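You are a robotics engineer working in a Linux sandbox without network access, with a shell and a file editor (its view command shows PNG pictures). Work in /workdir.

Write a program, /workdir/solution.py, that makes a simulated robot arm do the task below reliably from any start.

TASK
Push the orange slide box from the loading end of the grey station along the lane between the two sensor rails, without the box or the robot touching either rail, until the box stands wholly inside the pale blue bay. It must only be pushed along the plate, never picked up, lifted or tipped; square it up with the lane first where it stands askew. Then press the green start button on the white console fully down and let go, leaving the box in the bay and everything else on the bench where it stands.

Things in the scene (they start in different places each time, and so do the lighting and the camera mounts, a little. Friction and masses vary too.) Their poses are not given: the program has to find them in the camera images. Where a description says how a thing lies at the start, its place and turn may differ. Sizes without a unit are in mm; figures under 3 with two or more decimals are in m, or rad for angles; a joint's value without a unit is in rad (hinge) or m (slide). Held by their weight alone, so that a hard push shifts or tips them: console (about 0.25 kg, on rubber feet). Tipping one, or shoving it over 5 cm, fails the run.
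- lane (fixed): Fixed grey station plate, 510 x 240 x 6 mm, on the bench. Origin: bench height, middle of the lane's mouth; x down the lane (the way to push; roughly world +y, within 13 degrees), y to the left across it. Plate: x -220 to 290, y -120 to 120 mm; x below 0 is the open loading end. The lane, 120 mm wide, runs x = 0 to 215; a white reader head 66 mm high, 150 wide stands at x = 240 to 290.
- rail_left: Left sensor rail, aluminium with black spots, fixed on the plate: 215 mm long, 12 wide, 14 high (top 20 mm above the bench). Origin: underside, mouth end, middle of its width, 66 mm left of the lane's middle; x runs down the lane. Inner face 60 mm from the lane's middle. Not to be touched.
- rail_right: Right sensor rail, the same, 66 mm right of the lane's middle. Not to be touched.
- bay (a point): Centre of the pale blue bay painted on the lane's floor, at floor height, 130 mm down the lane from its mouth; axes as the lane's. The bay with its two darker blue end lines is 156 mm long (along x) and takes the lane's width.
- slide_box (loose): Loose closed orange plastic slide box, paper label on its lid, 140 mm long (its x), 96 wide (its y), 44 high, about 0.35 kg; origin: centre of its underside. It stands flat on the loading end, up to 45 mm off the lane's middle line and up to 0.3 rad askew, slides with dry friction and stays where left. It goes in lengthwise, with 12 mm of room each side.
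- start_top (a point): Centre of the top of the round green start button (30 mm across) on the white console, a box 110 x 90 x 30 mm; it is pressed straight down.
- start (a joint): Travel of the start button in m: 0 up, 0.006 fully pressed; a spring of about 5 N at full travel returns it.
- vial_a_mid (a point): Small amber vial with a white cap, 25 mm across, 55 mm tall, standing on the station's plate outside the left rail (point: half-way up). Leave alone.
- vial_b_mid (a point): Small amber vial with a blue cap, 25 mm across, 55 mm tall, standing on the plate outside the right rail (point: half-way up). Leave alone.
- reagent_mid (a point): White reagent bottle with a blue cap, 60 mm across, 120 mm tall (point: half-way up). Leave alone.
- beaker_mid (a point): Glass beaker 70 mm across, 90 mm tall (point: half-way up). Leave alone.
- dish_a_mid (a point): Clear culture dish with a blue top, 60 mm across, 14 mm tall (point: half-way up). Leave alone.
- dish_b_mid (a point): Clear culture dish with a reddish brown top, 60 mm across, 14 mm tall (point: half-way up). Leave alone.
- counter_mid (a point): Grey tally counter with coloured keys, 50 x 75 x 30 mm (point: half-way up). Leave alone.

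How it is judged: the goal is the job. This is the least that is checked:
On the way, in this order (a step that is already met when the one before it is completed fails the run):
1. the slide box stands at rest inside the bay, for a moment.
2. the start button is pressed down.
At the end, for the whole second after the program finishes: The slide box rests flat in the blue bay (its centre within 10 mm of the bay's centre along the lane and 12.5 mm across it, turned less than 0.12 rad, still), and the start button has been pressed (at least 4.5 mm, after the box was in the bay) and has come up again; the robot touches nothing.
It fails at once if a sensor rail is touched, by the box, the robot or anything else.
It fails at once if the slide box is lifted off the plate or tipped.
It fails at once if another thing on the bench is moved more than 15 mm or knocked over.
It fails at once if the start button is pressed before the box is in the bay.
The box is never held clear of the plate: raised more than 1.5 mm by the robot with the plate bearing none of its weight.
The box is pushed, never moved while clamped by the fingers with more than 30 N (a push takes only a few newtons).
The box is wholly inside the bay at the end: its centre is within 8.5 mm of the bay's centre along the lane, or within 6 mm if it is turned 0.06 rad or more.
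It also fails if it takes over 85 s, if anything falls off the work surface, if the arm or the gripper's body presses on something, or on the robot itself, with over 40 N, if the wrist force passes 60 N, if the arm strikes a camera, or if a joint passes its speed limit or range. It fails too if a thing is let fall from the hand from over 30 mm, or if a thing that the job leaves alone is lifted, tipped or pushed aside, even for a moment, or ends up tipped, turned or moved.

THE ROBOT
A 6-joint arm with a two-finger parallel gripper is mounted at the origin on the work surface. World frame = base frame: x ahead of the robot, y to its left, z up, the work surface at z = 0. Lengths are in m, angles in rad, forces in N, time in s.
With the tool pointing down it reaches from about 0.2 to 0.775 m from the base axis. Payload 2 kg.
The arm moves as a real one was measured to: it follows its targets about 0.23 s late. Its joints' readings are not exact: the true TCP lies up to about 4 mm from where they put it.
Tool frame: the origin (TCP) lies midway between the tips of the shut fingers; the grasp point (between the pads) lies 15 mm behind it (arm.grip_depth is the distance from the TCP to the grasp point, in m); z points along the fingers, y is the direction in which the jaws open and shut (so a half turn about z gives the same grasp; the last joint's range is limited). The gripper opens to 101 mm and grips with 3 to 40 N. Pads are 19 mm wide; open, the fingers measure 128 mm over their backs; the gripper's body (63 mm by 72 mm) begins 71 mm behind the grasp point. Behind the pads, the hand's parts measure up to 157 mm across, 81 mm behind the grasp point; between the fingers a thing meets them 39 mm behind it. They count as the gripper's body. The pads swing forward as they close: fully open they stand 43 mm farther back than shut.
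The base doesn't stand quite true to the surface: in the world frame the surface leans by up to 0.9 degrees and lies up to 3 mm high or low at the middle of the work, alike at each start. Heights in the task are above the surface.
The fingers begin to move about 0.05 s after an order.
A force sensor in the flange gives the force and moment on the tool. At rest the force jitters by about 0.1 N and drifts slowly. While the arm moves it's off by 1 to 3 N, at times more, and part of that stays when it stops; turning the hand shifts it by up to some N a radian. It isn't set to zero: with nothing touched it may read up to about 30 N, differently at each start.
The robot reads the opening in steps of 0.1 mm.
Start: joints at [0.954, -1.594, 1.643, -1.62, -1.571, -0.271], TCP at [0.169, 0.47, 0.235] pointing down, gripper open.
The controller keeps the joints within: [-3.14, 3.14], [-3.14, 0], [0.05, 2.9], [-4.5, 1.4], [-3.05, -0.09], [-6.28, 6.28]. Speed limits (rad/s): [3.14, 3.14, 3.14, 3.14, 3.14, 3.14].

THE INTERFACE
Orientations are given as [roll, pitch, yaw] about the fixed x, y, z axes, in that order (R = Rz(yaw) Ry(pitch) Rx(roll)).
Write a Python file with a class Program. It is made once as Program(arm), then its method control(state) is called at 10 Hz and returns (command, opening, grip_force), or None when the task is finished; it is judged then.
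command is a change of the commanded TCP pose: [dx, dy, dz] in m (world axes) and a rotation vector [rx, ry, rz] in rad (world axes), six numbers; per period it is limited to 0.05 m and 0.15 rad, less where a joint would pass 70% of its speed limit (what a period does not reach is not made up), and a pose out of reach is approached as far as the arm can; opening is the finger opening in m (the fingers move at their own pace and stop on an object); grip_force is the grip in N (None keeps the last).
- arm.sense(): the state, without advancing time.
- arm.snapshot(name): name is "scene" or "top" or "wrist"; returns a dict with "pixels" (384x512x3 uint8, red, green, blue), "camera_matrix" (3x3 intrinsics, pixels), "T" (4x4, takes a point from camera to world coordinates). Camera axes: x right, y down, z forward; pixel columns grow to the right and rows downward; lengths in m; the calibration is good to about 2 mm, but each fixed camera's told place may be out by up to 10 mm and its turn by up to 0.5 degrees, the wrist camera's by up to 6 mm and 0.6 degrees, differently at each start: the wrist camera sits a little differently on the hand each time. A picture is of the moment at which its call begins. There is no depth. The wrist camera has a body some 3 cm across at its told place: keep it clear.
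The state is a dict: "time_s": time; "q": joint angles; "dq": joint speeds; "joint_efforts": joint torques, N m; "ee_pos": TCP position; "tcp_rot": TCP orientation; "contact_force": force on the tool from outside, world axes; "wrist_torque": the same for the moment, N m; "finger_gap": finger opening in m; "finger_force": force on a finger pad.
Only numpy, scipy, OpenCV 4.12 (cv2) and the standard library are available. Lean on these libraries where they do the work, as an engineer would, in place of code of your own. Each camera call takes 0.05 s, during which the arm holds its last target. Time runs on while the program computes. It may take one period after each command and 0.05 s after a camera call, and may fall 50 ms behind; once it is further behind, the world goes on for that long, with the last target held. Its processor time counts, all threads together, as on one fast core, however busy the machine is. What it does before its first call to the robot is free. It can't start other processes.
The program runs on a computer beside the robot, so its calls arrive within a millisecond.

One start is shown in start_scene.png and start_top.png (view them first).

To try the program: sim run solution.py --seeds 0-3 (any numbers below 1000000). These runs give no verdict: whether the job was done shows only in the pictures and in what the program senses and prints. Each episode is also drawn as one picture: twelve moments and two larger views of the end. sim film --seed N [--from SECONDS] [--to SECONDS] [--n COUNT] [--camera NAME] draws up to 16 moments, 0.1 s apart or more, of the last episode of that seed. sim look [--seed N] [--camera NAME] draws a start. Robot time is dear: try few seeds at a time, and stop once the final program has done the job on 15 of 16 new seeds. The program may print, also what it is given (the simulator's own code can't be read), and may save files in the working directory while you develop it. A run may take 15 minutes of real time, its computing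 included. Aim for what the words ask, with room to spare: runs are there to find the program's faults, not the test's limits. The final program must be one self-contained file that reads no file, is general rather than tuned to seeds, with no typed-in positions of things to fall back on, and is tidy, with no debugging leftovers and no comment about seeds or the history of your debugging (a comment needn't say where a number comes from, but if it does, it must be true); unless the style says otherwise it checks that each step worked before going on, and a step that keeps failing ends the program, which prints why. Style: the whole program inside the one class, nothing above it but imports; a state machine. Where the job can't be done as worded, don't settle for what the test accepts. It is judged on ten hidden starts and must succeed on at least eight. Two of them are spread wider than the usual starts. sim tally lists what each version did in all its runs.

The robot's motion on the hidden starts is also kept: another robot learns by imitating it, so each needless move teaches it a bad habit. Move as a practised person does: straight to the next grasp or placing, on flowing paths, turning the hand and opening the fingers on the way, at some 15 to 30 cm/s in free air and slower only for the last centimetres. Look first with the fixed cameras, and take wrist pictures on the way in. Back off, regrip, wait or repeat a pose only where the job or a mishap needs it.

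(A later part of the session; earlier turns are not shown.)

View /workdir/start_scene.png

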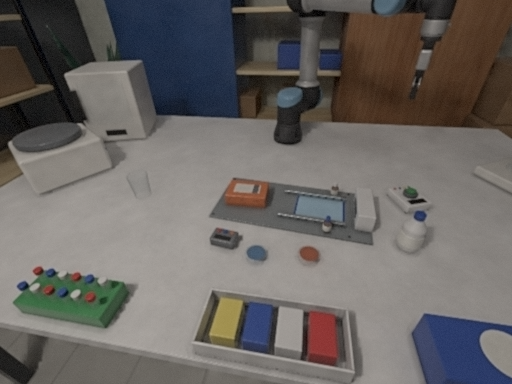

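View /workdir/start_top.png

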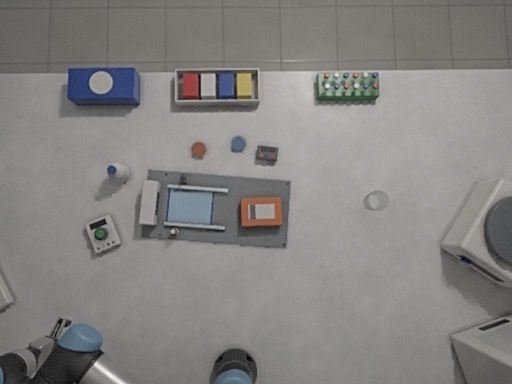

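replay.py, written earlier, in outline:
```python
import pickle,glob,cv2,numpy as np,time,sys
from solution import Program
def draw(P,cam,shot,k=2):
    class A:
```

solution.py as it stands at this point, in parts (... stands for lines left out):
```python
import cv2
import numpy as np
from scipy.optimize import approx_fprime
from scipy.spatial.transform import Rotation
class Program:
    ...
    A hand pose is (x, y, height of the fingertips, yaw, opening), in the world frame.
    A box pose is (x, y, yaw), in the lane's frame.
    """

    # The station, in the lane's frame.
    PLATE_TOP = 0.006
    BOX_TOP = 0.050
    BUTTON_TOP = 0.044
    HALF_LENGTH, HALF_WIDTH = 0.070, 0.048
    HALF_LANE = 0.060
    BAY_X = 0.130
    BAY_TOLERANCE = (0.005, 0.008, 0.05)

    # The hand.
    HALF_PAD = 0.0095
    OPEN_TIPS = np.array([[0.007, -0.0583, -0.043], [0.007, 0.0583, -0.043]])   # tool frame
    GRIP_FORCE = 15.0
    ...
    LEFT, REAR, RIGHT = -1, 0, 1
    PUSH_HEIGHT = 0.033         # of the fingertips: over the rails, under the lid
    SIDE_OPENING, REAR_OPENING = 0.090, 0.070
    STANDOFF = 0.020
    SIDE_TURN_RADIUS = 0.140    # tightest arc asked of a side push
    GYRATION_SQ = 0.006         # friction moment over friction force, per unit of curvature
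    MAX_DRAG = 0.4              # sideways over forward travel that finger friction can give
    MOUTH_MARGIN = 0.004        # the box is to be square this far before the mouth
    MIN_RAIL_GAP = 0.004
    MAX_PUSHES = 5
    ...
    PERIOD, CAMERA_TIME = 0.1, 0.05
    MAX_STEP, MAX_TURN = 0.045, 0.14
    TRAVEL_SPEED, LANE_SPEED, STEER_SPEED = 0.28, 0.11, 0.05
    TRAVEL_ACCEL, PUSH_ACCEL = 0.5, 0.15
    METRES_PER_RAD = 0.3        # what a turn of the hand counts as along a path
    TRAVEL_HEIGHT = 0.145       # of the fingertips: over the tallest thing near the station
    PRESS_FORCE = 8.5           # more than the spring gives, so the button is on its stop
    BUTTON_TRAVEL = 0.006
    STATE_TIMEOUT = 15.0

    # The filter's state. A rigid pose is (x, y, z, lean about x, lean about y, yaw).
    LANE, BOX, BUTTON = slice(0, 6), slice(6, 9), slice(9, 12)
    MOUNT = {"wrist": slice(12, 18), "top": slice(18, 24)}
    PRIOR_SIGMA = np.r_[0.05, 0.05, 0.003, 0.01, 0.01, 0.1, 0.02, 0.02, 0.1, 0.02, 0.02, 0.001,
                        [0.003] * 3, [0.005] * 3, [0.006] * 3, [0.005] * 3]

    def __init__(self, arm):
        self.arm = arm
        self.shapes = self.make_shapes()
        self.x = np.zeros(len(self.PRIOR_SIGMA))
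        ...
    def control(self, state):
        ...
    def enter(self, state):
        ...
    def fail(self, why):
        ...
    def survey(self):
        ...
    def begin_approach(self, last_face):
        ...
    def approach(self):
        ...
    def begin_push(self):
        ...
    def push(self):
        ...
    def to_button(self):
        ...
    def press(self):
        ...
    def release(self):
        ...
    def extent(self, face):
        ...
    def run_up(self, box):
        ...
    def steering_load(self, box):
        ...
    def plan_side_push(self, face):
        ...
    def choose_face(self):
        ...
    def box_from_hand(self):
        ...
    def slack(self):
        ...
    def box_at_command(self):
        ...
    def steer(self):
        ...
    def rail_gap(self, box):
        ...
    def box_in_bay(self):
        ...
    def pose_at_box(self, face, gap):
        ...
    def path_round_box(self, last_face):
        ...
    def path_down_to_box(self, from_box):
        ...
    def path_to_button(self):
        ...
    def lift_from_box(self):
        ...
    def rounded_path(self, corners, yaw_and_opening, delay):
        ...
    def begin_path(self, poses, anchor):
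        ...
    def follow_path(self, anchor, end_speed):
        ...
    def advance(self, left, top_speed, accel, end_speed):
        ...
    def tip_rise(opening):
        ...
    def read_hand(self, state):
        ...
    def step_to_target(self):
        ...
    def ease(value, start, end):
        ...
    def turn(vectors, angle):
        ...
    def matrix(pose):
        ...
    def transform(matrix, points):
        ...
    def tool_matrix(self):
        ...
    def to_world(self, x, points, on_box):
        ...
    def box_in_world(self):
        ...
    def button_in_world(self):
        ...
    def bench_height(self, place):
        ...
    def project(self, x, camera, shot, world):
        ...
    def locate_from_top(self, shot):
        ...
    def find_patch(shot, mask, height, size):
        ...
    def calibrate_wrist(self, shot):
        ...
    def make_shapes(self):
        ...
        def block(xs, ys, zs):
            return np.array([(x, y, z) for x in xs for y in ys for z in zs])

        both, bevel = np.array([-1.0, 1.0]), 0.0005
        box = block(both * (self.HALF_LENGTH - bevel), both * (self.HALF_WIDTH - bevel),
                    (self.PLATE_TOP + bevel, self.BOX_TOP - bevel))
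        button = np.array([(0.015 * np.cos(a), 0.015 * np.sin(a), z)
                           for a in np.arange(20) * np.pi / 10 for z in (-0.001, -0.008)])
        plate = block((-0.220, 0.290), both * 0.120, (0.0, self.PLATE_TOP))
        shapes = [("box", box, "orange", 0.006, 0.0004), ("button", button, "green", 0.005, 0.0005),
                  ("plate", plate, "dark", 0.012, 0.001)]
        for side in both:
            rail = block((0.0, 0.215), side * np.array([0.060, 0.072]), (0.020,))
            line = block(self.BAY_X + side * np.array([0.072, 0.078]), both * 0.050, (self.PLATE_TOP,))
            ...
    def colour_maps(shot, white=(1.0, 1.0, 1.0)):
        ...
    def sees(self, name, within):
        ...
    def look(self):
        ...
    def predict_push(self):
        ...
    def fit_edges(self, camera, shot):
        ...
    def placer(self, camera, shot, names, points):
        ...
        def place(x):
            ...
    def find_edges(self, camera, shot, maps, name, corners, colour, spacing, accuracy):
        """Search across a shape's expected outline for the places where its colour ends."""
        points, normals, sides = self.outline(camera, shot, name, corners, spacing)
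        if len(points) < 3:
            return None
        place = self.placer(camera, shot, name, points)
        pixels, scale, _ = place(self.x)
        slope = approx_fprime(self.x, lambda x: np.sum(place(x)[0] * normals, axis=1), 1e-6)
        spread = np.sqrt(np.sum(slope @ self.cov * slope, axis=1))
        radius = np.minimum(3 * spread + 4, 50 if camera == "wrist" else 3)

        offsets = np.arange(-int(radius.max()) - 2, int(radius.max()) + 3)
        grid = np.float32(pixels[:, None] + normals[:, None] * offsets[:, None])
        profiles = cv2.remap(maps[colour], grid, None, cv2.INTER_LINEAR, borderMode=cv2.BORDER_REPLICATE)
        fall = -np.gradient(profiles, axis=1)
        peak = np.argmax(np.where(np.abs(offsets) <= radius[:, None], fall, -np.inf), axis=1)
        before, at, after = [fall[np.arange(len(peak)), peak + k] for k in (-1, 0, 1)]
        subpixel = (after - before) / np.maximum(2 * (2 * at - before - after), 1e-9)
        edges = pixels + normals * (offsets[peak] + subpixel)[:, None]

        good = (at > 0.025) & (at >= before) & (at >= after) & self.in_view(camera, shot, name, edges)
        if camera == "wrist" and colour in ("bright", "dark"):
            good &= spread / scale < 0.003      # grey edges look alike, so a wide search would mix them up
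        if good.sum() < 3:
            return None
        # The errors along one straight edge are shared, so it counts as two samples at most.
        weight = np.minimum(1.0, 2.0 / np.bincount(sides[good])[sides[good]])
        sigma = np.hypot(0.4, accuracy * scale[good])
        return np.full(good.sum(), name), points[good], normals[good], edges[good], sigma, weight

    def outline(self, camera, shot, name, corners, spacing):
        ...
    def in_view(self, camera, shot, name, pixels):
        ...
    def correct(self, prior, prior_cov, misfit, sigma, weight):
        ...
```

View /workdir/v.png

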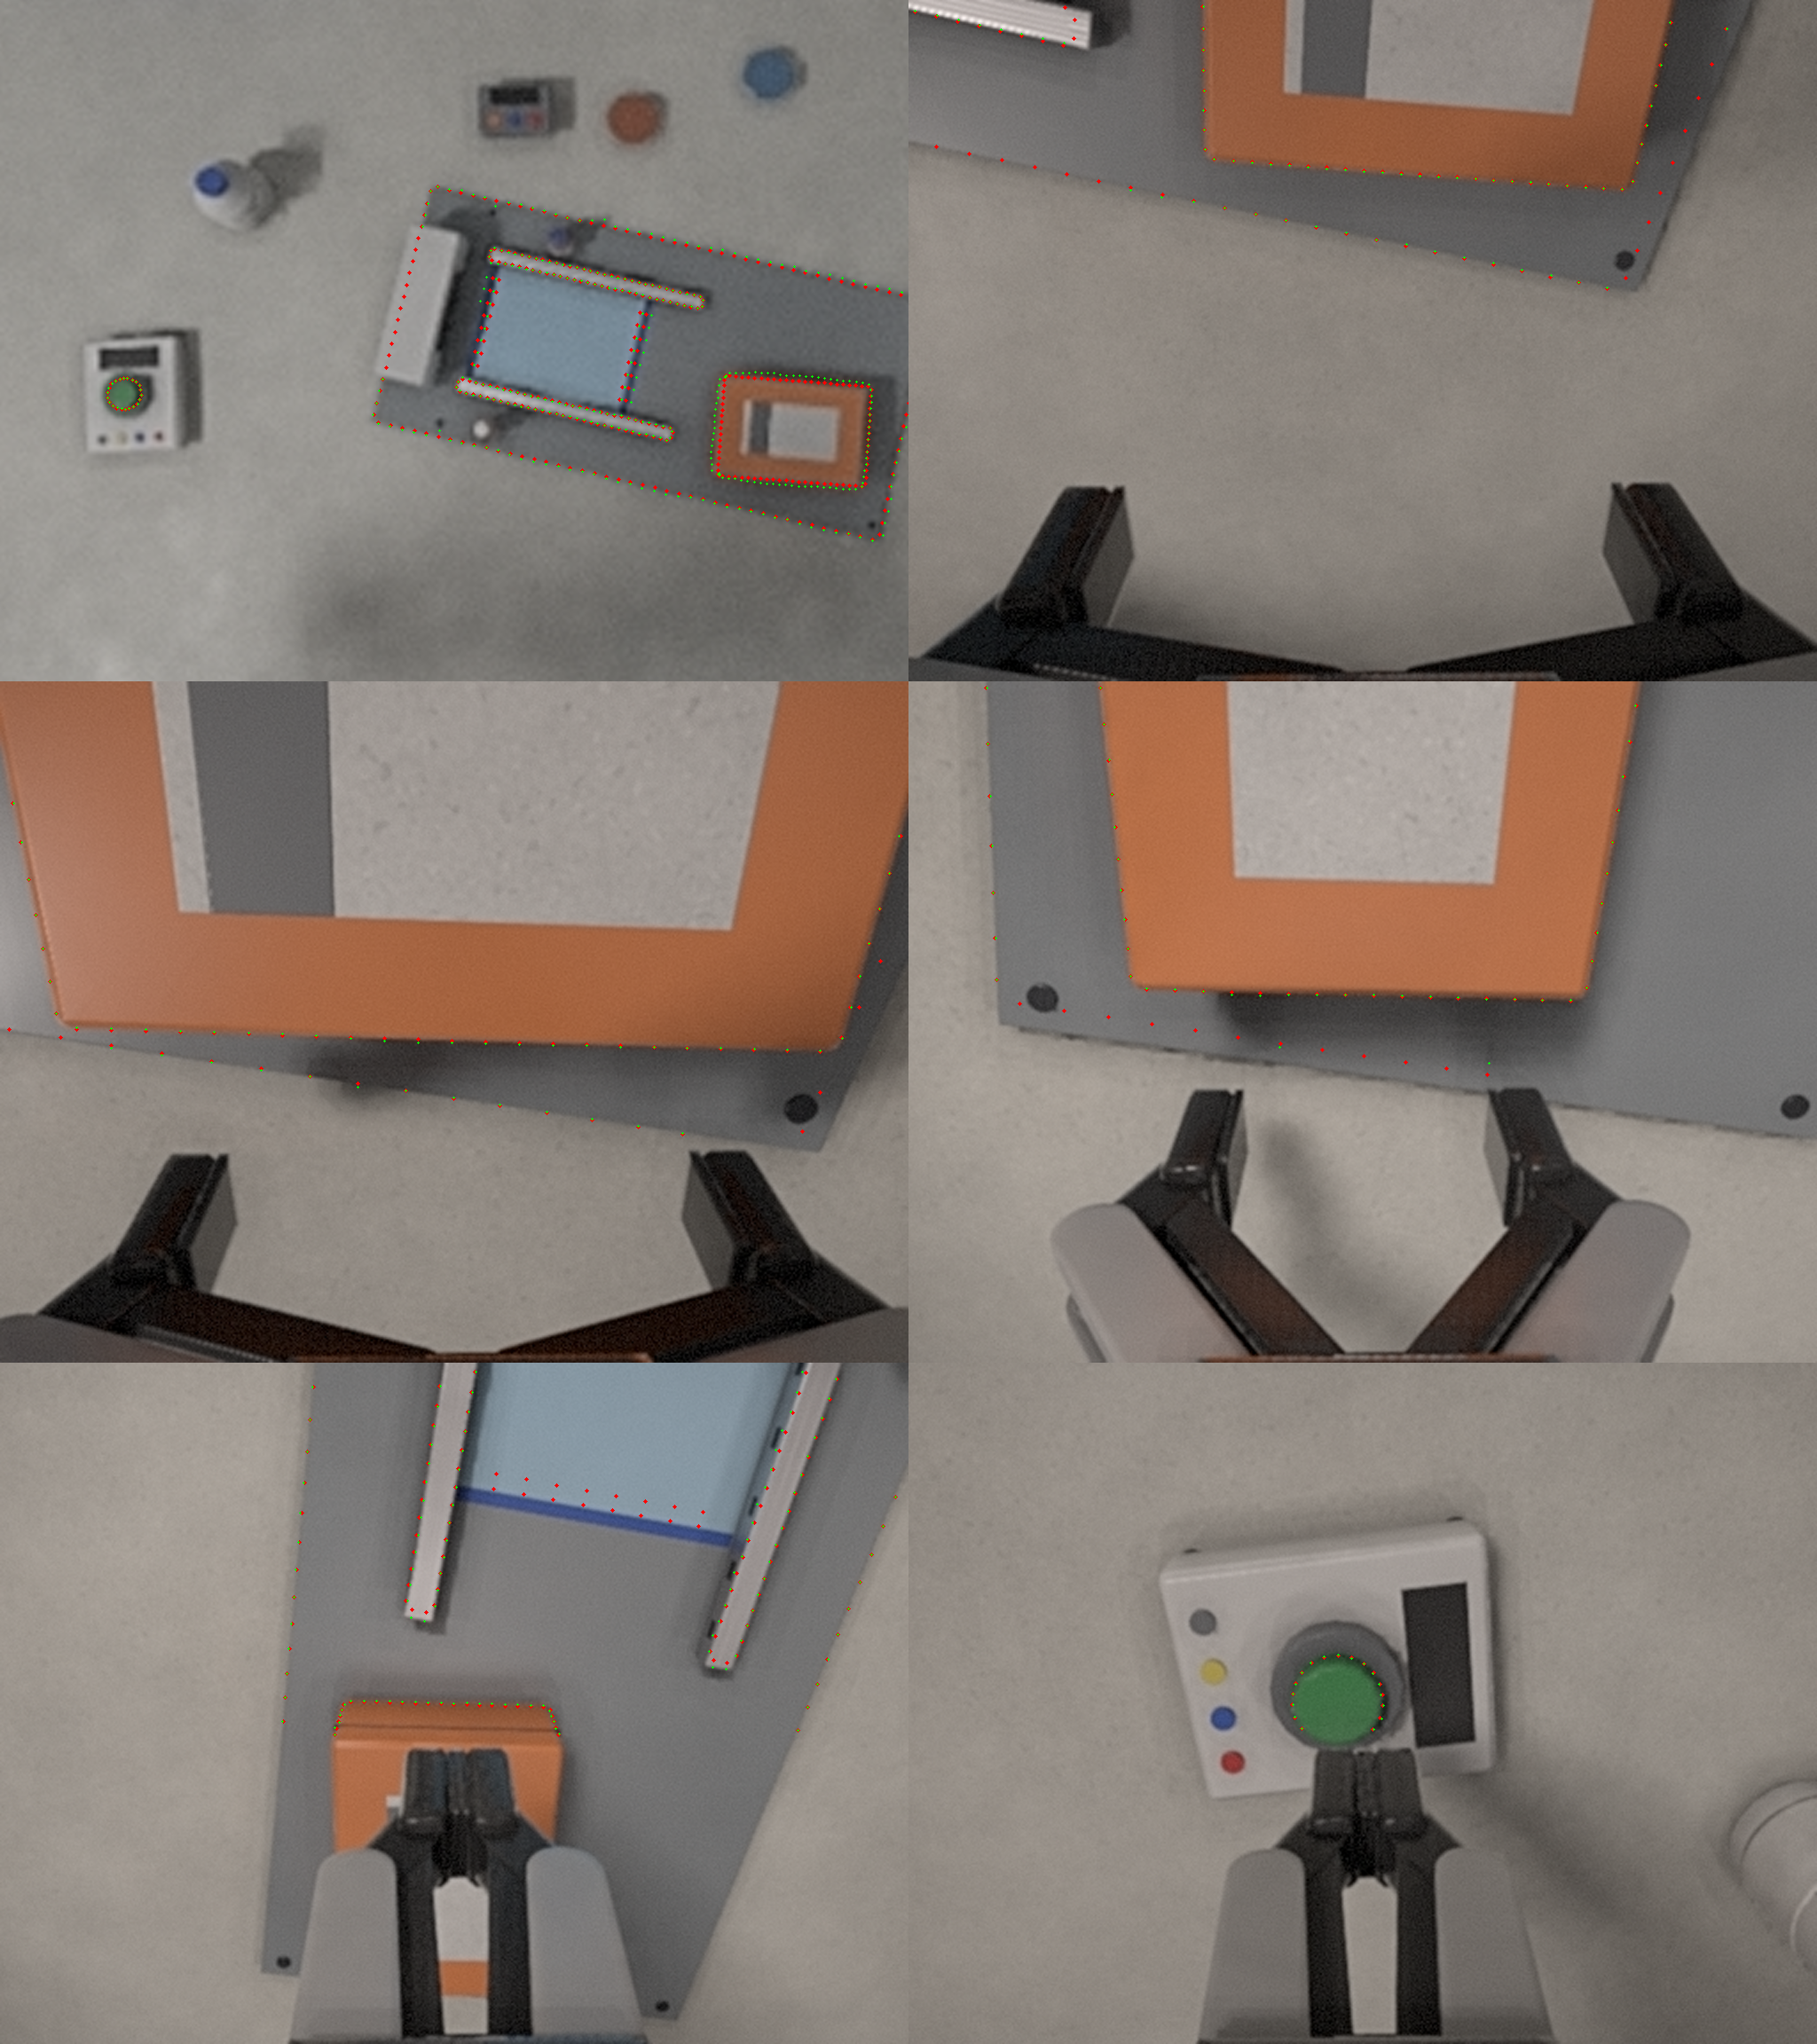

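```bash
cd /workdir; cat > r2.py <<'E'
from replay import *
log,pics=pickle.load(open(glob.glob('data/e_*')[0],'rb'))
class A:
    def snapshot(s,n): return s.p
def edges(P,cam,shot):
    maps=P.colour_maps(shot)
    for sh in P.shapes:
        e=P.find_edges(cam,shot,maps,*sh)
        if e is None: continue
        px,sc,_=P.placer(cam,shot,sh[0],e[1])(P.x); r=((e[3]-px)*e[2]).sum(1)/sc*1000
        q=np.round(np.arctan2(e[2][:,1],e[2][:,0])/(np.pi/2)).astype(int)%4
        print('  ',sh[0],{'RDLU'[k]:(int((q==k).sum()),round(float(np.median(r[q==k])),1)) for k in set(q)})
a=A();P=Program(a);P.PRIOR_SIGMA[11]=.005;P.read_hand(pics[0]['st']);P.locate_from_top(pics[0]);edges(P,'top',pics[0]);xt=P.x.copy();ct=P.cov.copy()
P.cov[6:11,6:11]+=np.diag([.004,.004,.03,.005,.005])**2
P.calibrate_wrist(pics[2]);print(P.x*1000)
for i,p in enumerate(pics):
    if i<10 or p['name']!='wrist':continue
    a.p=p;P.read_hand(p['st']);P.look()
    if i in (13,14,15,17,23,31,40,50,52,53,54,60): print(i,P.x[:18]*1000,P.bench_height(P.hand[:2])); edges(P,'wrist',p)
xt[6:9]=P.x[6:9];P.x=xt;P.cov=ct;edges(P,'top',pics[0])
im,_=draw(P,'top',pics[0],9);cv2.imwrite('v.png',im[155*9:275*9,155*9:335*9])
print(pics[0]['pixels'][232:238,256:316].mean(0).astype(int).T)
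E
python3 r2.py
```

View /workdir/v.png

```text
   box {'R': (16, -0.2), 'D': (23, 3.6), 'L': (23, 6.2), 'U': (30, 3.7)}
   button {'R': (5, -0.0), 'D': (6, -0.3), 'L': (5, 0.3), 'U': (6, -0.2)}
   plate {'R': (20, 2.5), 'D': (42, 1.3), 'L': (8, -0.0), 'U': (42, 2.3)}
   rail {'R': (2, -0.4), 'D': (31, -0.1), 'L': (2, -0.3), 'U': (31, -0.2)}
   end line {'R': (8, 5.8), 'L': (8, -2.1)}
   rail {'R': (2, -0.8), 'D': (31, -0.4), 'L': (2, 0.1), 'U': (31, -0.5)}
   end line {'R': (8, -3.0), 'L': (3, 6.6)}
[ 510.3  -68.7    1.9   -2.1    0.6 1348.3 -113.8   34.7  155.9  521.8  147.6   43.7   -2.    -2.6    0.4    1.2   -0.2    4.4   -0.     0.7    7.7   -0.    -0.6    0.1]
13 [ 512.3  -64.8    1.7   -1.8   -0.3 1348.4 -113.    34.5  159.9  521.9  147.7   43.7   -2.    -2.6    0.4    0.9   -0.2    4.6] 0.0014403324603286117
   box {'D': (6, 0.4), 'L': (8, -0.0)}
14 [ 510.   -64.6    2.9   -3.    -4.7 1347.5 -113.    34.7  142.9  522.1  147.7   43.7   -1.6   -2.8    0.5   -0.5   -2.2    5.2] 0.0019284009967356856
   box {'D': (20, 0.2), 'L': (5, -0.1)}
15 [ 511.1  -64.3    3.1   -1.    -5.9 1347.5 -113.    34.7  143.1  521.9  147.6   43.7   -1.9   -2.8    0.5   -0.5   -0.7    4.2] 0.0020862990135580356
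   box {'D': (21, 0.0), 'L': (12, -0.2)}
17 [ 512.   -64.8    4.2   -3.1   -6.  1347.8 -112.9   34.6  144.6  522.1  147.7   43.7   -2.1   -2.9    0.6   -1.     0.2    3.7] 0.003470207772863457
   box {'R': (9, 0.1), 'D': (23, -0.1), 'L': (8, -0.1)}
23 [ 511.8  -66.5    2.9   -4.7   -3.8 1348.  -113.    34.6  144.7  522.3  147.7   43.7   -2.3   -2.8    0.6   -0.9    1.9    4.2] 0.0027701034795965707
   box {'R': (7, 0.0), 'D': (23, -0.1), 'L': (7, -0.0)}
31 [ 511.5  -65.9    2.    -6.6   -0.2 1348.2 -113.    34.7  145.1  522.4  147.8   43.8   -2.4   -2.7    0.6   -0.4    2.1    3.9] 0.003385936754782176
   box {'R': (10, 0.0), 'D': (16, -0.1), 'L': (10, 0.1)}
40 [ 511.4  -66.7    1.2  -14.1   -1.7 1347.5 -113.    34.4  146.2  523.1  148.    43.9   -2.6   -2.3    0.5    2.4    3.3    4.3] 0.004952113118971958
   box {'D': (10, 0.1)}
50 [ 511.2  -65.     2.7  -17.7   -2.4 1347.  -113.1   34.4  146.9  523.3  148.1   43.9   -2.7   -2.2    0.5    3.1    3.6    4.2] 0.005931728345251502
   box {'R': (14, 0.4), 'D': (16, -0.2), 'L': (13, 0.2)}
52 [ 509.8  -64.9    2.8  -17.1   -1.  1347.3 -113.1   34.4  148.1  523.3  148.1   43.9   -2.9   -2.3    0.5    2.7    4.6    3.2] 0.0025709522026622195
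   box {'R': (5, -0.9), 'L': (6, -0.1), 'U': (16, 0.1)}
53 [ 509.8  -64.9    2.8  -17.1   -1.  1347.3 -113.1   34.4  148.1  523.3  148.1   43.9   -2.9   -2.3    0.5    2.7    4.6    3.2] 0.0005416088275508794
54 [ 509.8  -64.9    2.8  -17.1   -1.  1347.3 -113.1   34.4  148.1  523.3  148.1   43.9   -2.9   -2.3    0.5    2.7    4.6    3.2] -0.001496113416117183
60 [ 507.2  -65.9    4.9  -11.     0.7 1351.5 -112.1   33.2  145.1  518.6  149.8   51.5   -2.9   -2.2    0.5    3.2    4.7    3. ] -0.0009666333034907821
   button {'R': (6, -0.1), 'L': (6, -0.1), 'U': (5, 0.1)}
   box {'R': (16, 1.3), 'D': (23, 5.4), 'L': (23, 4.9), 'U': (30, 2.4)}
   button {'R': (5, -0.0), 'D': (6, -0.3), 'L': (5, 0.3), 'U': (6, -0.2)}
   plate {'R': (20, 2.5), 'D': (42, 1.3), 'L': (8, -0.0), 'U': (42, 2.3)}
   rail {'R': (2, -0.4), 'D': (31, -0.1), 'L': (2, -0.3), 'U': (31, -0.2)}
   end line {'R': (8, 5.8), 'L': (8, -2.1)}
   rail {'R': (2, -0.8), 'D': (31, -0.4), 'L': (2, 0.1), 'U': (31, -0.5)}
   end line {'R': (8, -3.0), 'L': (3, 6.6)}
[[ 86  87  89  86  83  84  86  91 115 130 131 132 131 130 122 131 157 124  80  75  77  70  67 124 139 138 136 136 134 135 133 135 134 133 135 135 136 137 137 139 143 149 132 121 129 133 137 135 135
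  105  72  62  62  64  65  64  68  70  73  77]
 [ 87  88  90  86  82  80  77  73  86  92  87  84  84  85  84 102 137 114  76  73  77  71  67 124 139 137 135 135 133 134 132 133 133 132 134 134 135 136 135 135 136 136 108  88  87  87  90  90  96
   74  53  51  57  63  65  64  69  70  73  77]
 [ 88  89  91  87  82  79  73  65  72  73  64  59  59  62  64  87 128 110  75  74  78  71  67 123 138 135 134 134 131 132 131 132 132 131 133 133 133 134 133 133 132 129  97  71  66  63  65  67  77
   60  44  47  56  63  66  65  70  71  73  77]]
```

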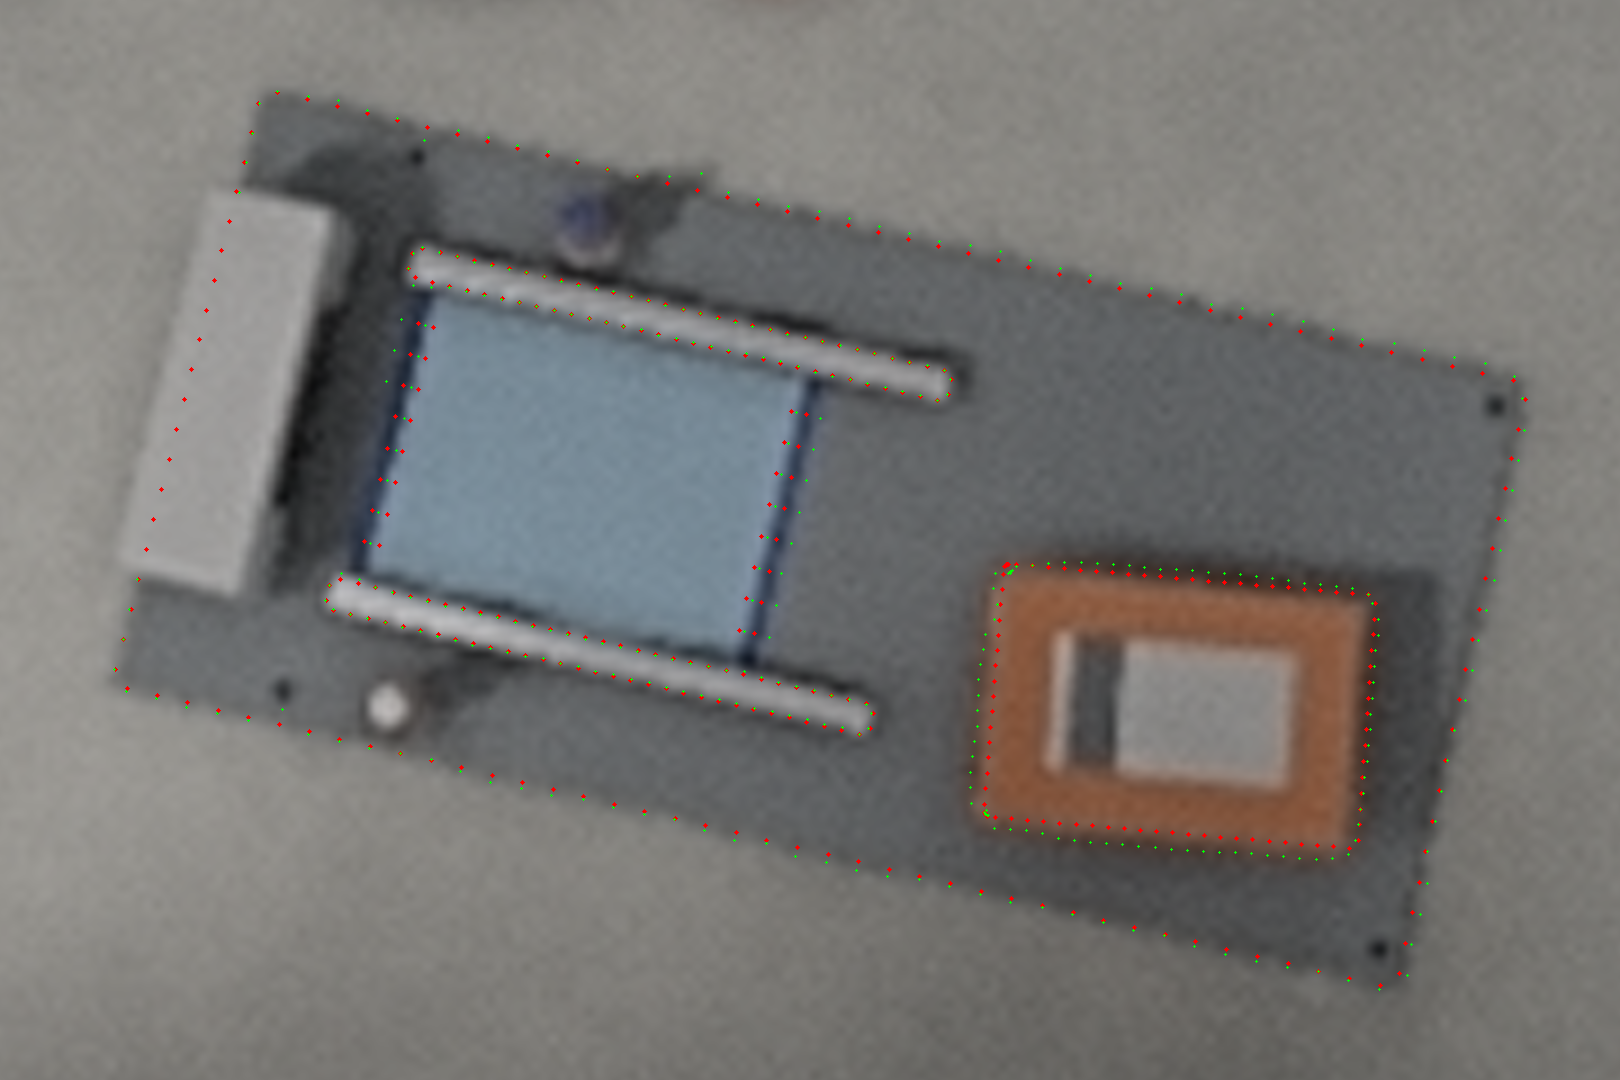

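```bash
cd /workdir; python3 - <<'E'
s=open('solution.py').read()
s=s.replace("[0.072, 0.078]","[0.075, 0.081]")
s=s.replace("edges = pixels + normals * (offsets[peak] + subpixel)[:, None]",
"""bleed = 0.9 if colour == "orange" else 0.0      # pixels by which the colour spreads past the edge
        edges = pixels + normals * (offsets[peak] + subpixel - bleed)[:, None]""")
s=s.replace("np.hypot(0.4, accuracy","np.hypot(0.4 + bleed / 3, accuracy")
s=s.replace("3 * spread + 4, 50","3 * spread + 3 + 0.0015 * scale, 50")
s=s.replace("spread / scale < 0.003 ","spread / scale < 0.004 ")
s=s.replace("BUTTON_TOP = 0.044","BUTTON_TOP = 0.048").replace("0.02, 0.02, 0.001,","0.02, 0.02, 0.002,")
open('solution.py','w').write(s)
E
sed -i '/^P.cov\[6/d;$d' r2.py; python3 r2.py
```

```text
   box {'R': (16, -0.9), 'D': (23, 0.8), 'L': (23, 0.8), 'U': (30, 0.7)}
   button {'R': (5, -0.1), 'D': (6, -0.2), 'L': (5, 0.3), 'U': (6, -0.2)}
   plate {'R': (20, 3.3), 'D': (42, 1.5), 'L': (8, -0.0), 'U': (42, 2.7)}
   rail {'R': (2, -0.0), 'D': (31, -0.2), 'L': (2, -0.2), 'U': (31, -0.1)}
   end line {'R': (8, 3.2), 'L': (8, 0.6)}
   rail {'R': (2, -0.4), 'D': (31, -0.4), 'L': (2, 0.0), 'U': (31, -0.5)}
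   end line {'R': (8, 0.2), 'L': (5, 3.6)}
[ 510.6  -68.5    1.5   -1.7    0.9 1347.7 -112.4   34.7  150.2  520.6  147.7   47.6   -2.    -2.6    0.4    1.2   -0.2    4.4   -0.     0.5    5.9    0.1   -0.5    0. ]
13 [ 510.2  -66.     1.9   -2.1    0.1 1348.2 -112.3   33.7  146.5  520.6  148.    47.6   -1.9   -2.5    0.4    1.2   -0.8    5. ] 0.0016808684004916486
   box {'D': (6, -0.8), 'L': (8, -0.0)}
   plate {'D': (17, 0.5)}
14 [ 509.7  -66.2    1.9   -2.    -2.1 1349.5 -112.3   34.4  139.7  520.8  147.5   47.6   -1.7   -2.7    0.5    0.4   -1.4    5.2] 0.0014319283687644173
   box {'D': (19, 0.1), 'L': (5, 0.0)}
   plate {'D': (20, -0.1)}
15 [ 510.8  -66.4    4.1   -5.9    0.4 1353.2 -111.1   34.9  136.3  521.1  146.9   47.6   -1.8   -2.6    0.5    0.7   -1.     4.7] 0.00425925590667135
   box {'D': (21, -0.0), 'L': (12, 0.0)}
   plate {'R': (2, 0.4), 'D': (22, -0.4)}
17 [ 512.5  -67.7    2.7   -5.2    3.4 1351.9 -110.1   35.5  138.1  520.9  146.7   47.6   -2.1   -2.4    0.5    1.8    0.4    2.9] 0.00359340628051932
   box {'R': (9, -0.2), 'D': (23, 0.4), 'L': (7, -0.3)}
   plate {'R': (9, 2.4), 'D': (18, -0.1)}
   rail {'R': (2, -0.2), 'D': (8, -0.3), 'U': (1, 0.4)}
23 [ 511.7  -69.1    1.5   -4.8   10.6 1353.4 -110.3   36.1  138.3  520.8  146.5   47.6   -2.4   -2.5    0.5    1.4    2.3    3.7] 0.0035380491386416543
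   box {'R': (7, -0.2), 'D': (23, -0.0), 'L': (8, -0.1)}
   plate {'R': (3, 0.9), 'D': (14, -0.0)}
31 [ 511.2  -68.9    0.7   -8.    10.  1354.  -109.9   36.1  139.   520.9  146.5   47.6   -2.9   -2.2    0.5    3.3    4.9    4.1] 0.0030049193548940985
   box {'R': (10, -0.0), 'D': (16, -0.2), 'L': (10, -0.0)}
   plate {'D': (9, 2.1), 'L': (7, 0.1)}
40 [ 511.2  -69.6    1.3   -7.7    6.4 1353.6 -109.5   36.   140.   520.7  146.3   47.5   -3.3   -2.     0.5    4.6    7.1    4.5] 0.0038465021912220862
   box {'D': (8, -0.0)}
   plate {'D': (18, 2.6)}
50 [ 511.4  -69.1    3.4   -8.7   -2.2 1354.5 -108.9   35.8  142.1  520.5  146.2   47.5   -3.5   -1.6    0.5    7.     8.2    4.4] 0.0048726455615692625
   box {'R': (14, -0.2), 'D': (16, -1.4), 'L': (13, -0.1)}
   plate {'R': (12, 0.2), 'D': (20, 0.2), 'L': (9, -0.0)}
52 [ 511.1  -66.9    2.2  -10.8    0.2 1356.  -109.2   35.9  141.5  520.8  146.2   47.5   -3.4   -1.7    0.5    6.2    7.6    4.2] 0.00210867282035244
   box {'R': (6, -2.6), 'L': (7, -0.4), 'U': (16, -1.8)}
   plate {'R': (9, 0.1), 'L': (13, 0.9)}
   rail {'R': (18, -0.0), 'D': (2, -0.3), 'L': (17, 0.2)}
   end line {'D': (8, -0.3), 'U': (8, -0.3)}
   rail {'R': (14, 0.0), 'D': (2, -0.2), 'L': (14, -0.3)}
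53 [ 510.5  -66.4    1.9  -10.5    0.8 1356.7 -109.2   35.9  141.4  520.8  146.1   47.5   -3.4   -1.8    0.5    5.8    7.9    3.8] 0.0006057367384531222
   plate {'R': (6, 0.2), 'L': (13, 0.9)}
   rail {'R': (19, 0.1), 'L': (19, 0.2), 'U': (2, -0.0)}
   rail {'R': (22, -0.0), 'L': (22, -0.3), 'U': (2, -0.2)}
   end line {'D': (8, -0.4), 'U': (8, -0.1)}
54 [ 510.   -66.5    2.    -9.8    3.  1358.  -109.2   36.   140.9  520.7  146.1   47.5   -3.5   -1.8    0.5    5.8    8.4    3.5] -0.0002729430999157536
   plate {'R': (3, -0.3), 'L': (10, 0.9), 'U': (19, 0.9)}
   rail {'R': (1, 0.1), 'L': (1, 0.5), 'U': (2, 0.0)}
   rail {'R': (4, -0.0), 'L': (5, -0.3), 'U': (2, -0.1)}
   end line {'D': (8, -0.1), 'U': (8, -0.4)}
60 [ 508.8  -66.3    3.4   -6.9    4.4 1360.3 -109.1   36.1  140.7  520.3  146.7   50.5   -3.6   -1.8    0.5    5.8    8.9    2.9] -0.00021864056442179569
   button {'R': (6, -0.1), 'L': (6, -0.1), 'U': (5, 0.2)}
   box {'R': (16, 2.3), 'D': (23, -0.1), 'L': (23, -3.3), 'U': (30, 2.1)}
   button {'R': (5, -0.1), 'D': (6, -0.2), 'L': (5, 0.3), 'U': (6, -0.2)}
   plate {'R': (20, 3.3), 'D': (42, 1.5), 'L': (8, -0.0), 'U': (42, 2.7)}
   rail {'R': (2, -0.0), 'D': (31, -0.2), 'L': (2, -0.2), 'U': (31, -0.1)}
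   end line {'R': (8, 3.2), 'L': (8, 0.6)}
   rail {'R': (2, -0.4), 'D': (31, -0.4), 'L': (2, 0.0), 'U': (31, -0.5)}
   end line {'R': (8, 0.2), 'L': (5, 3.6)}
```

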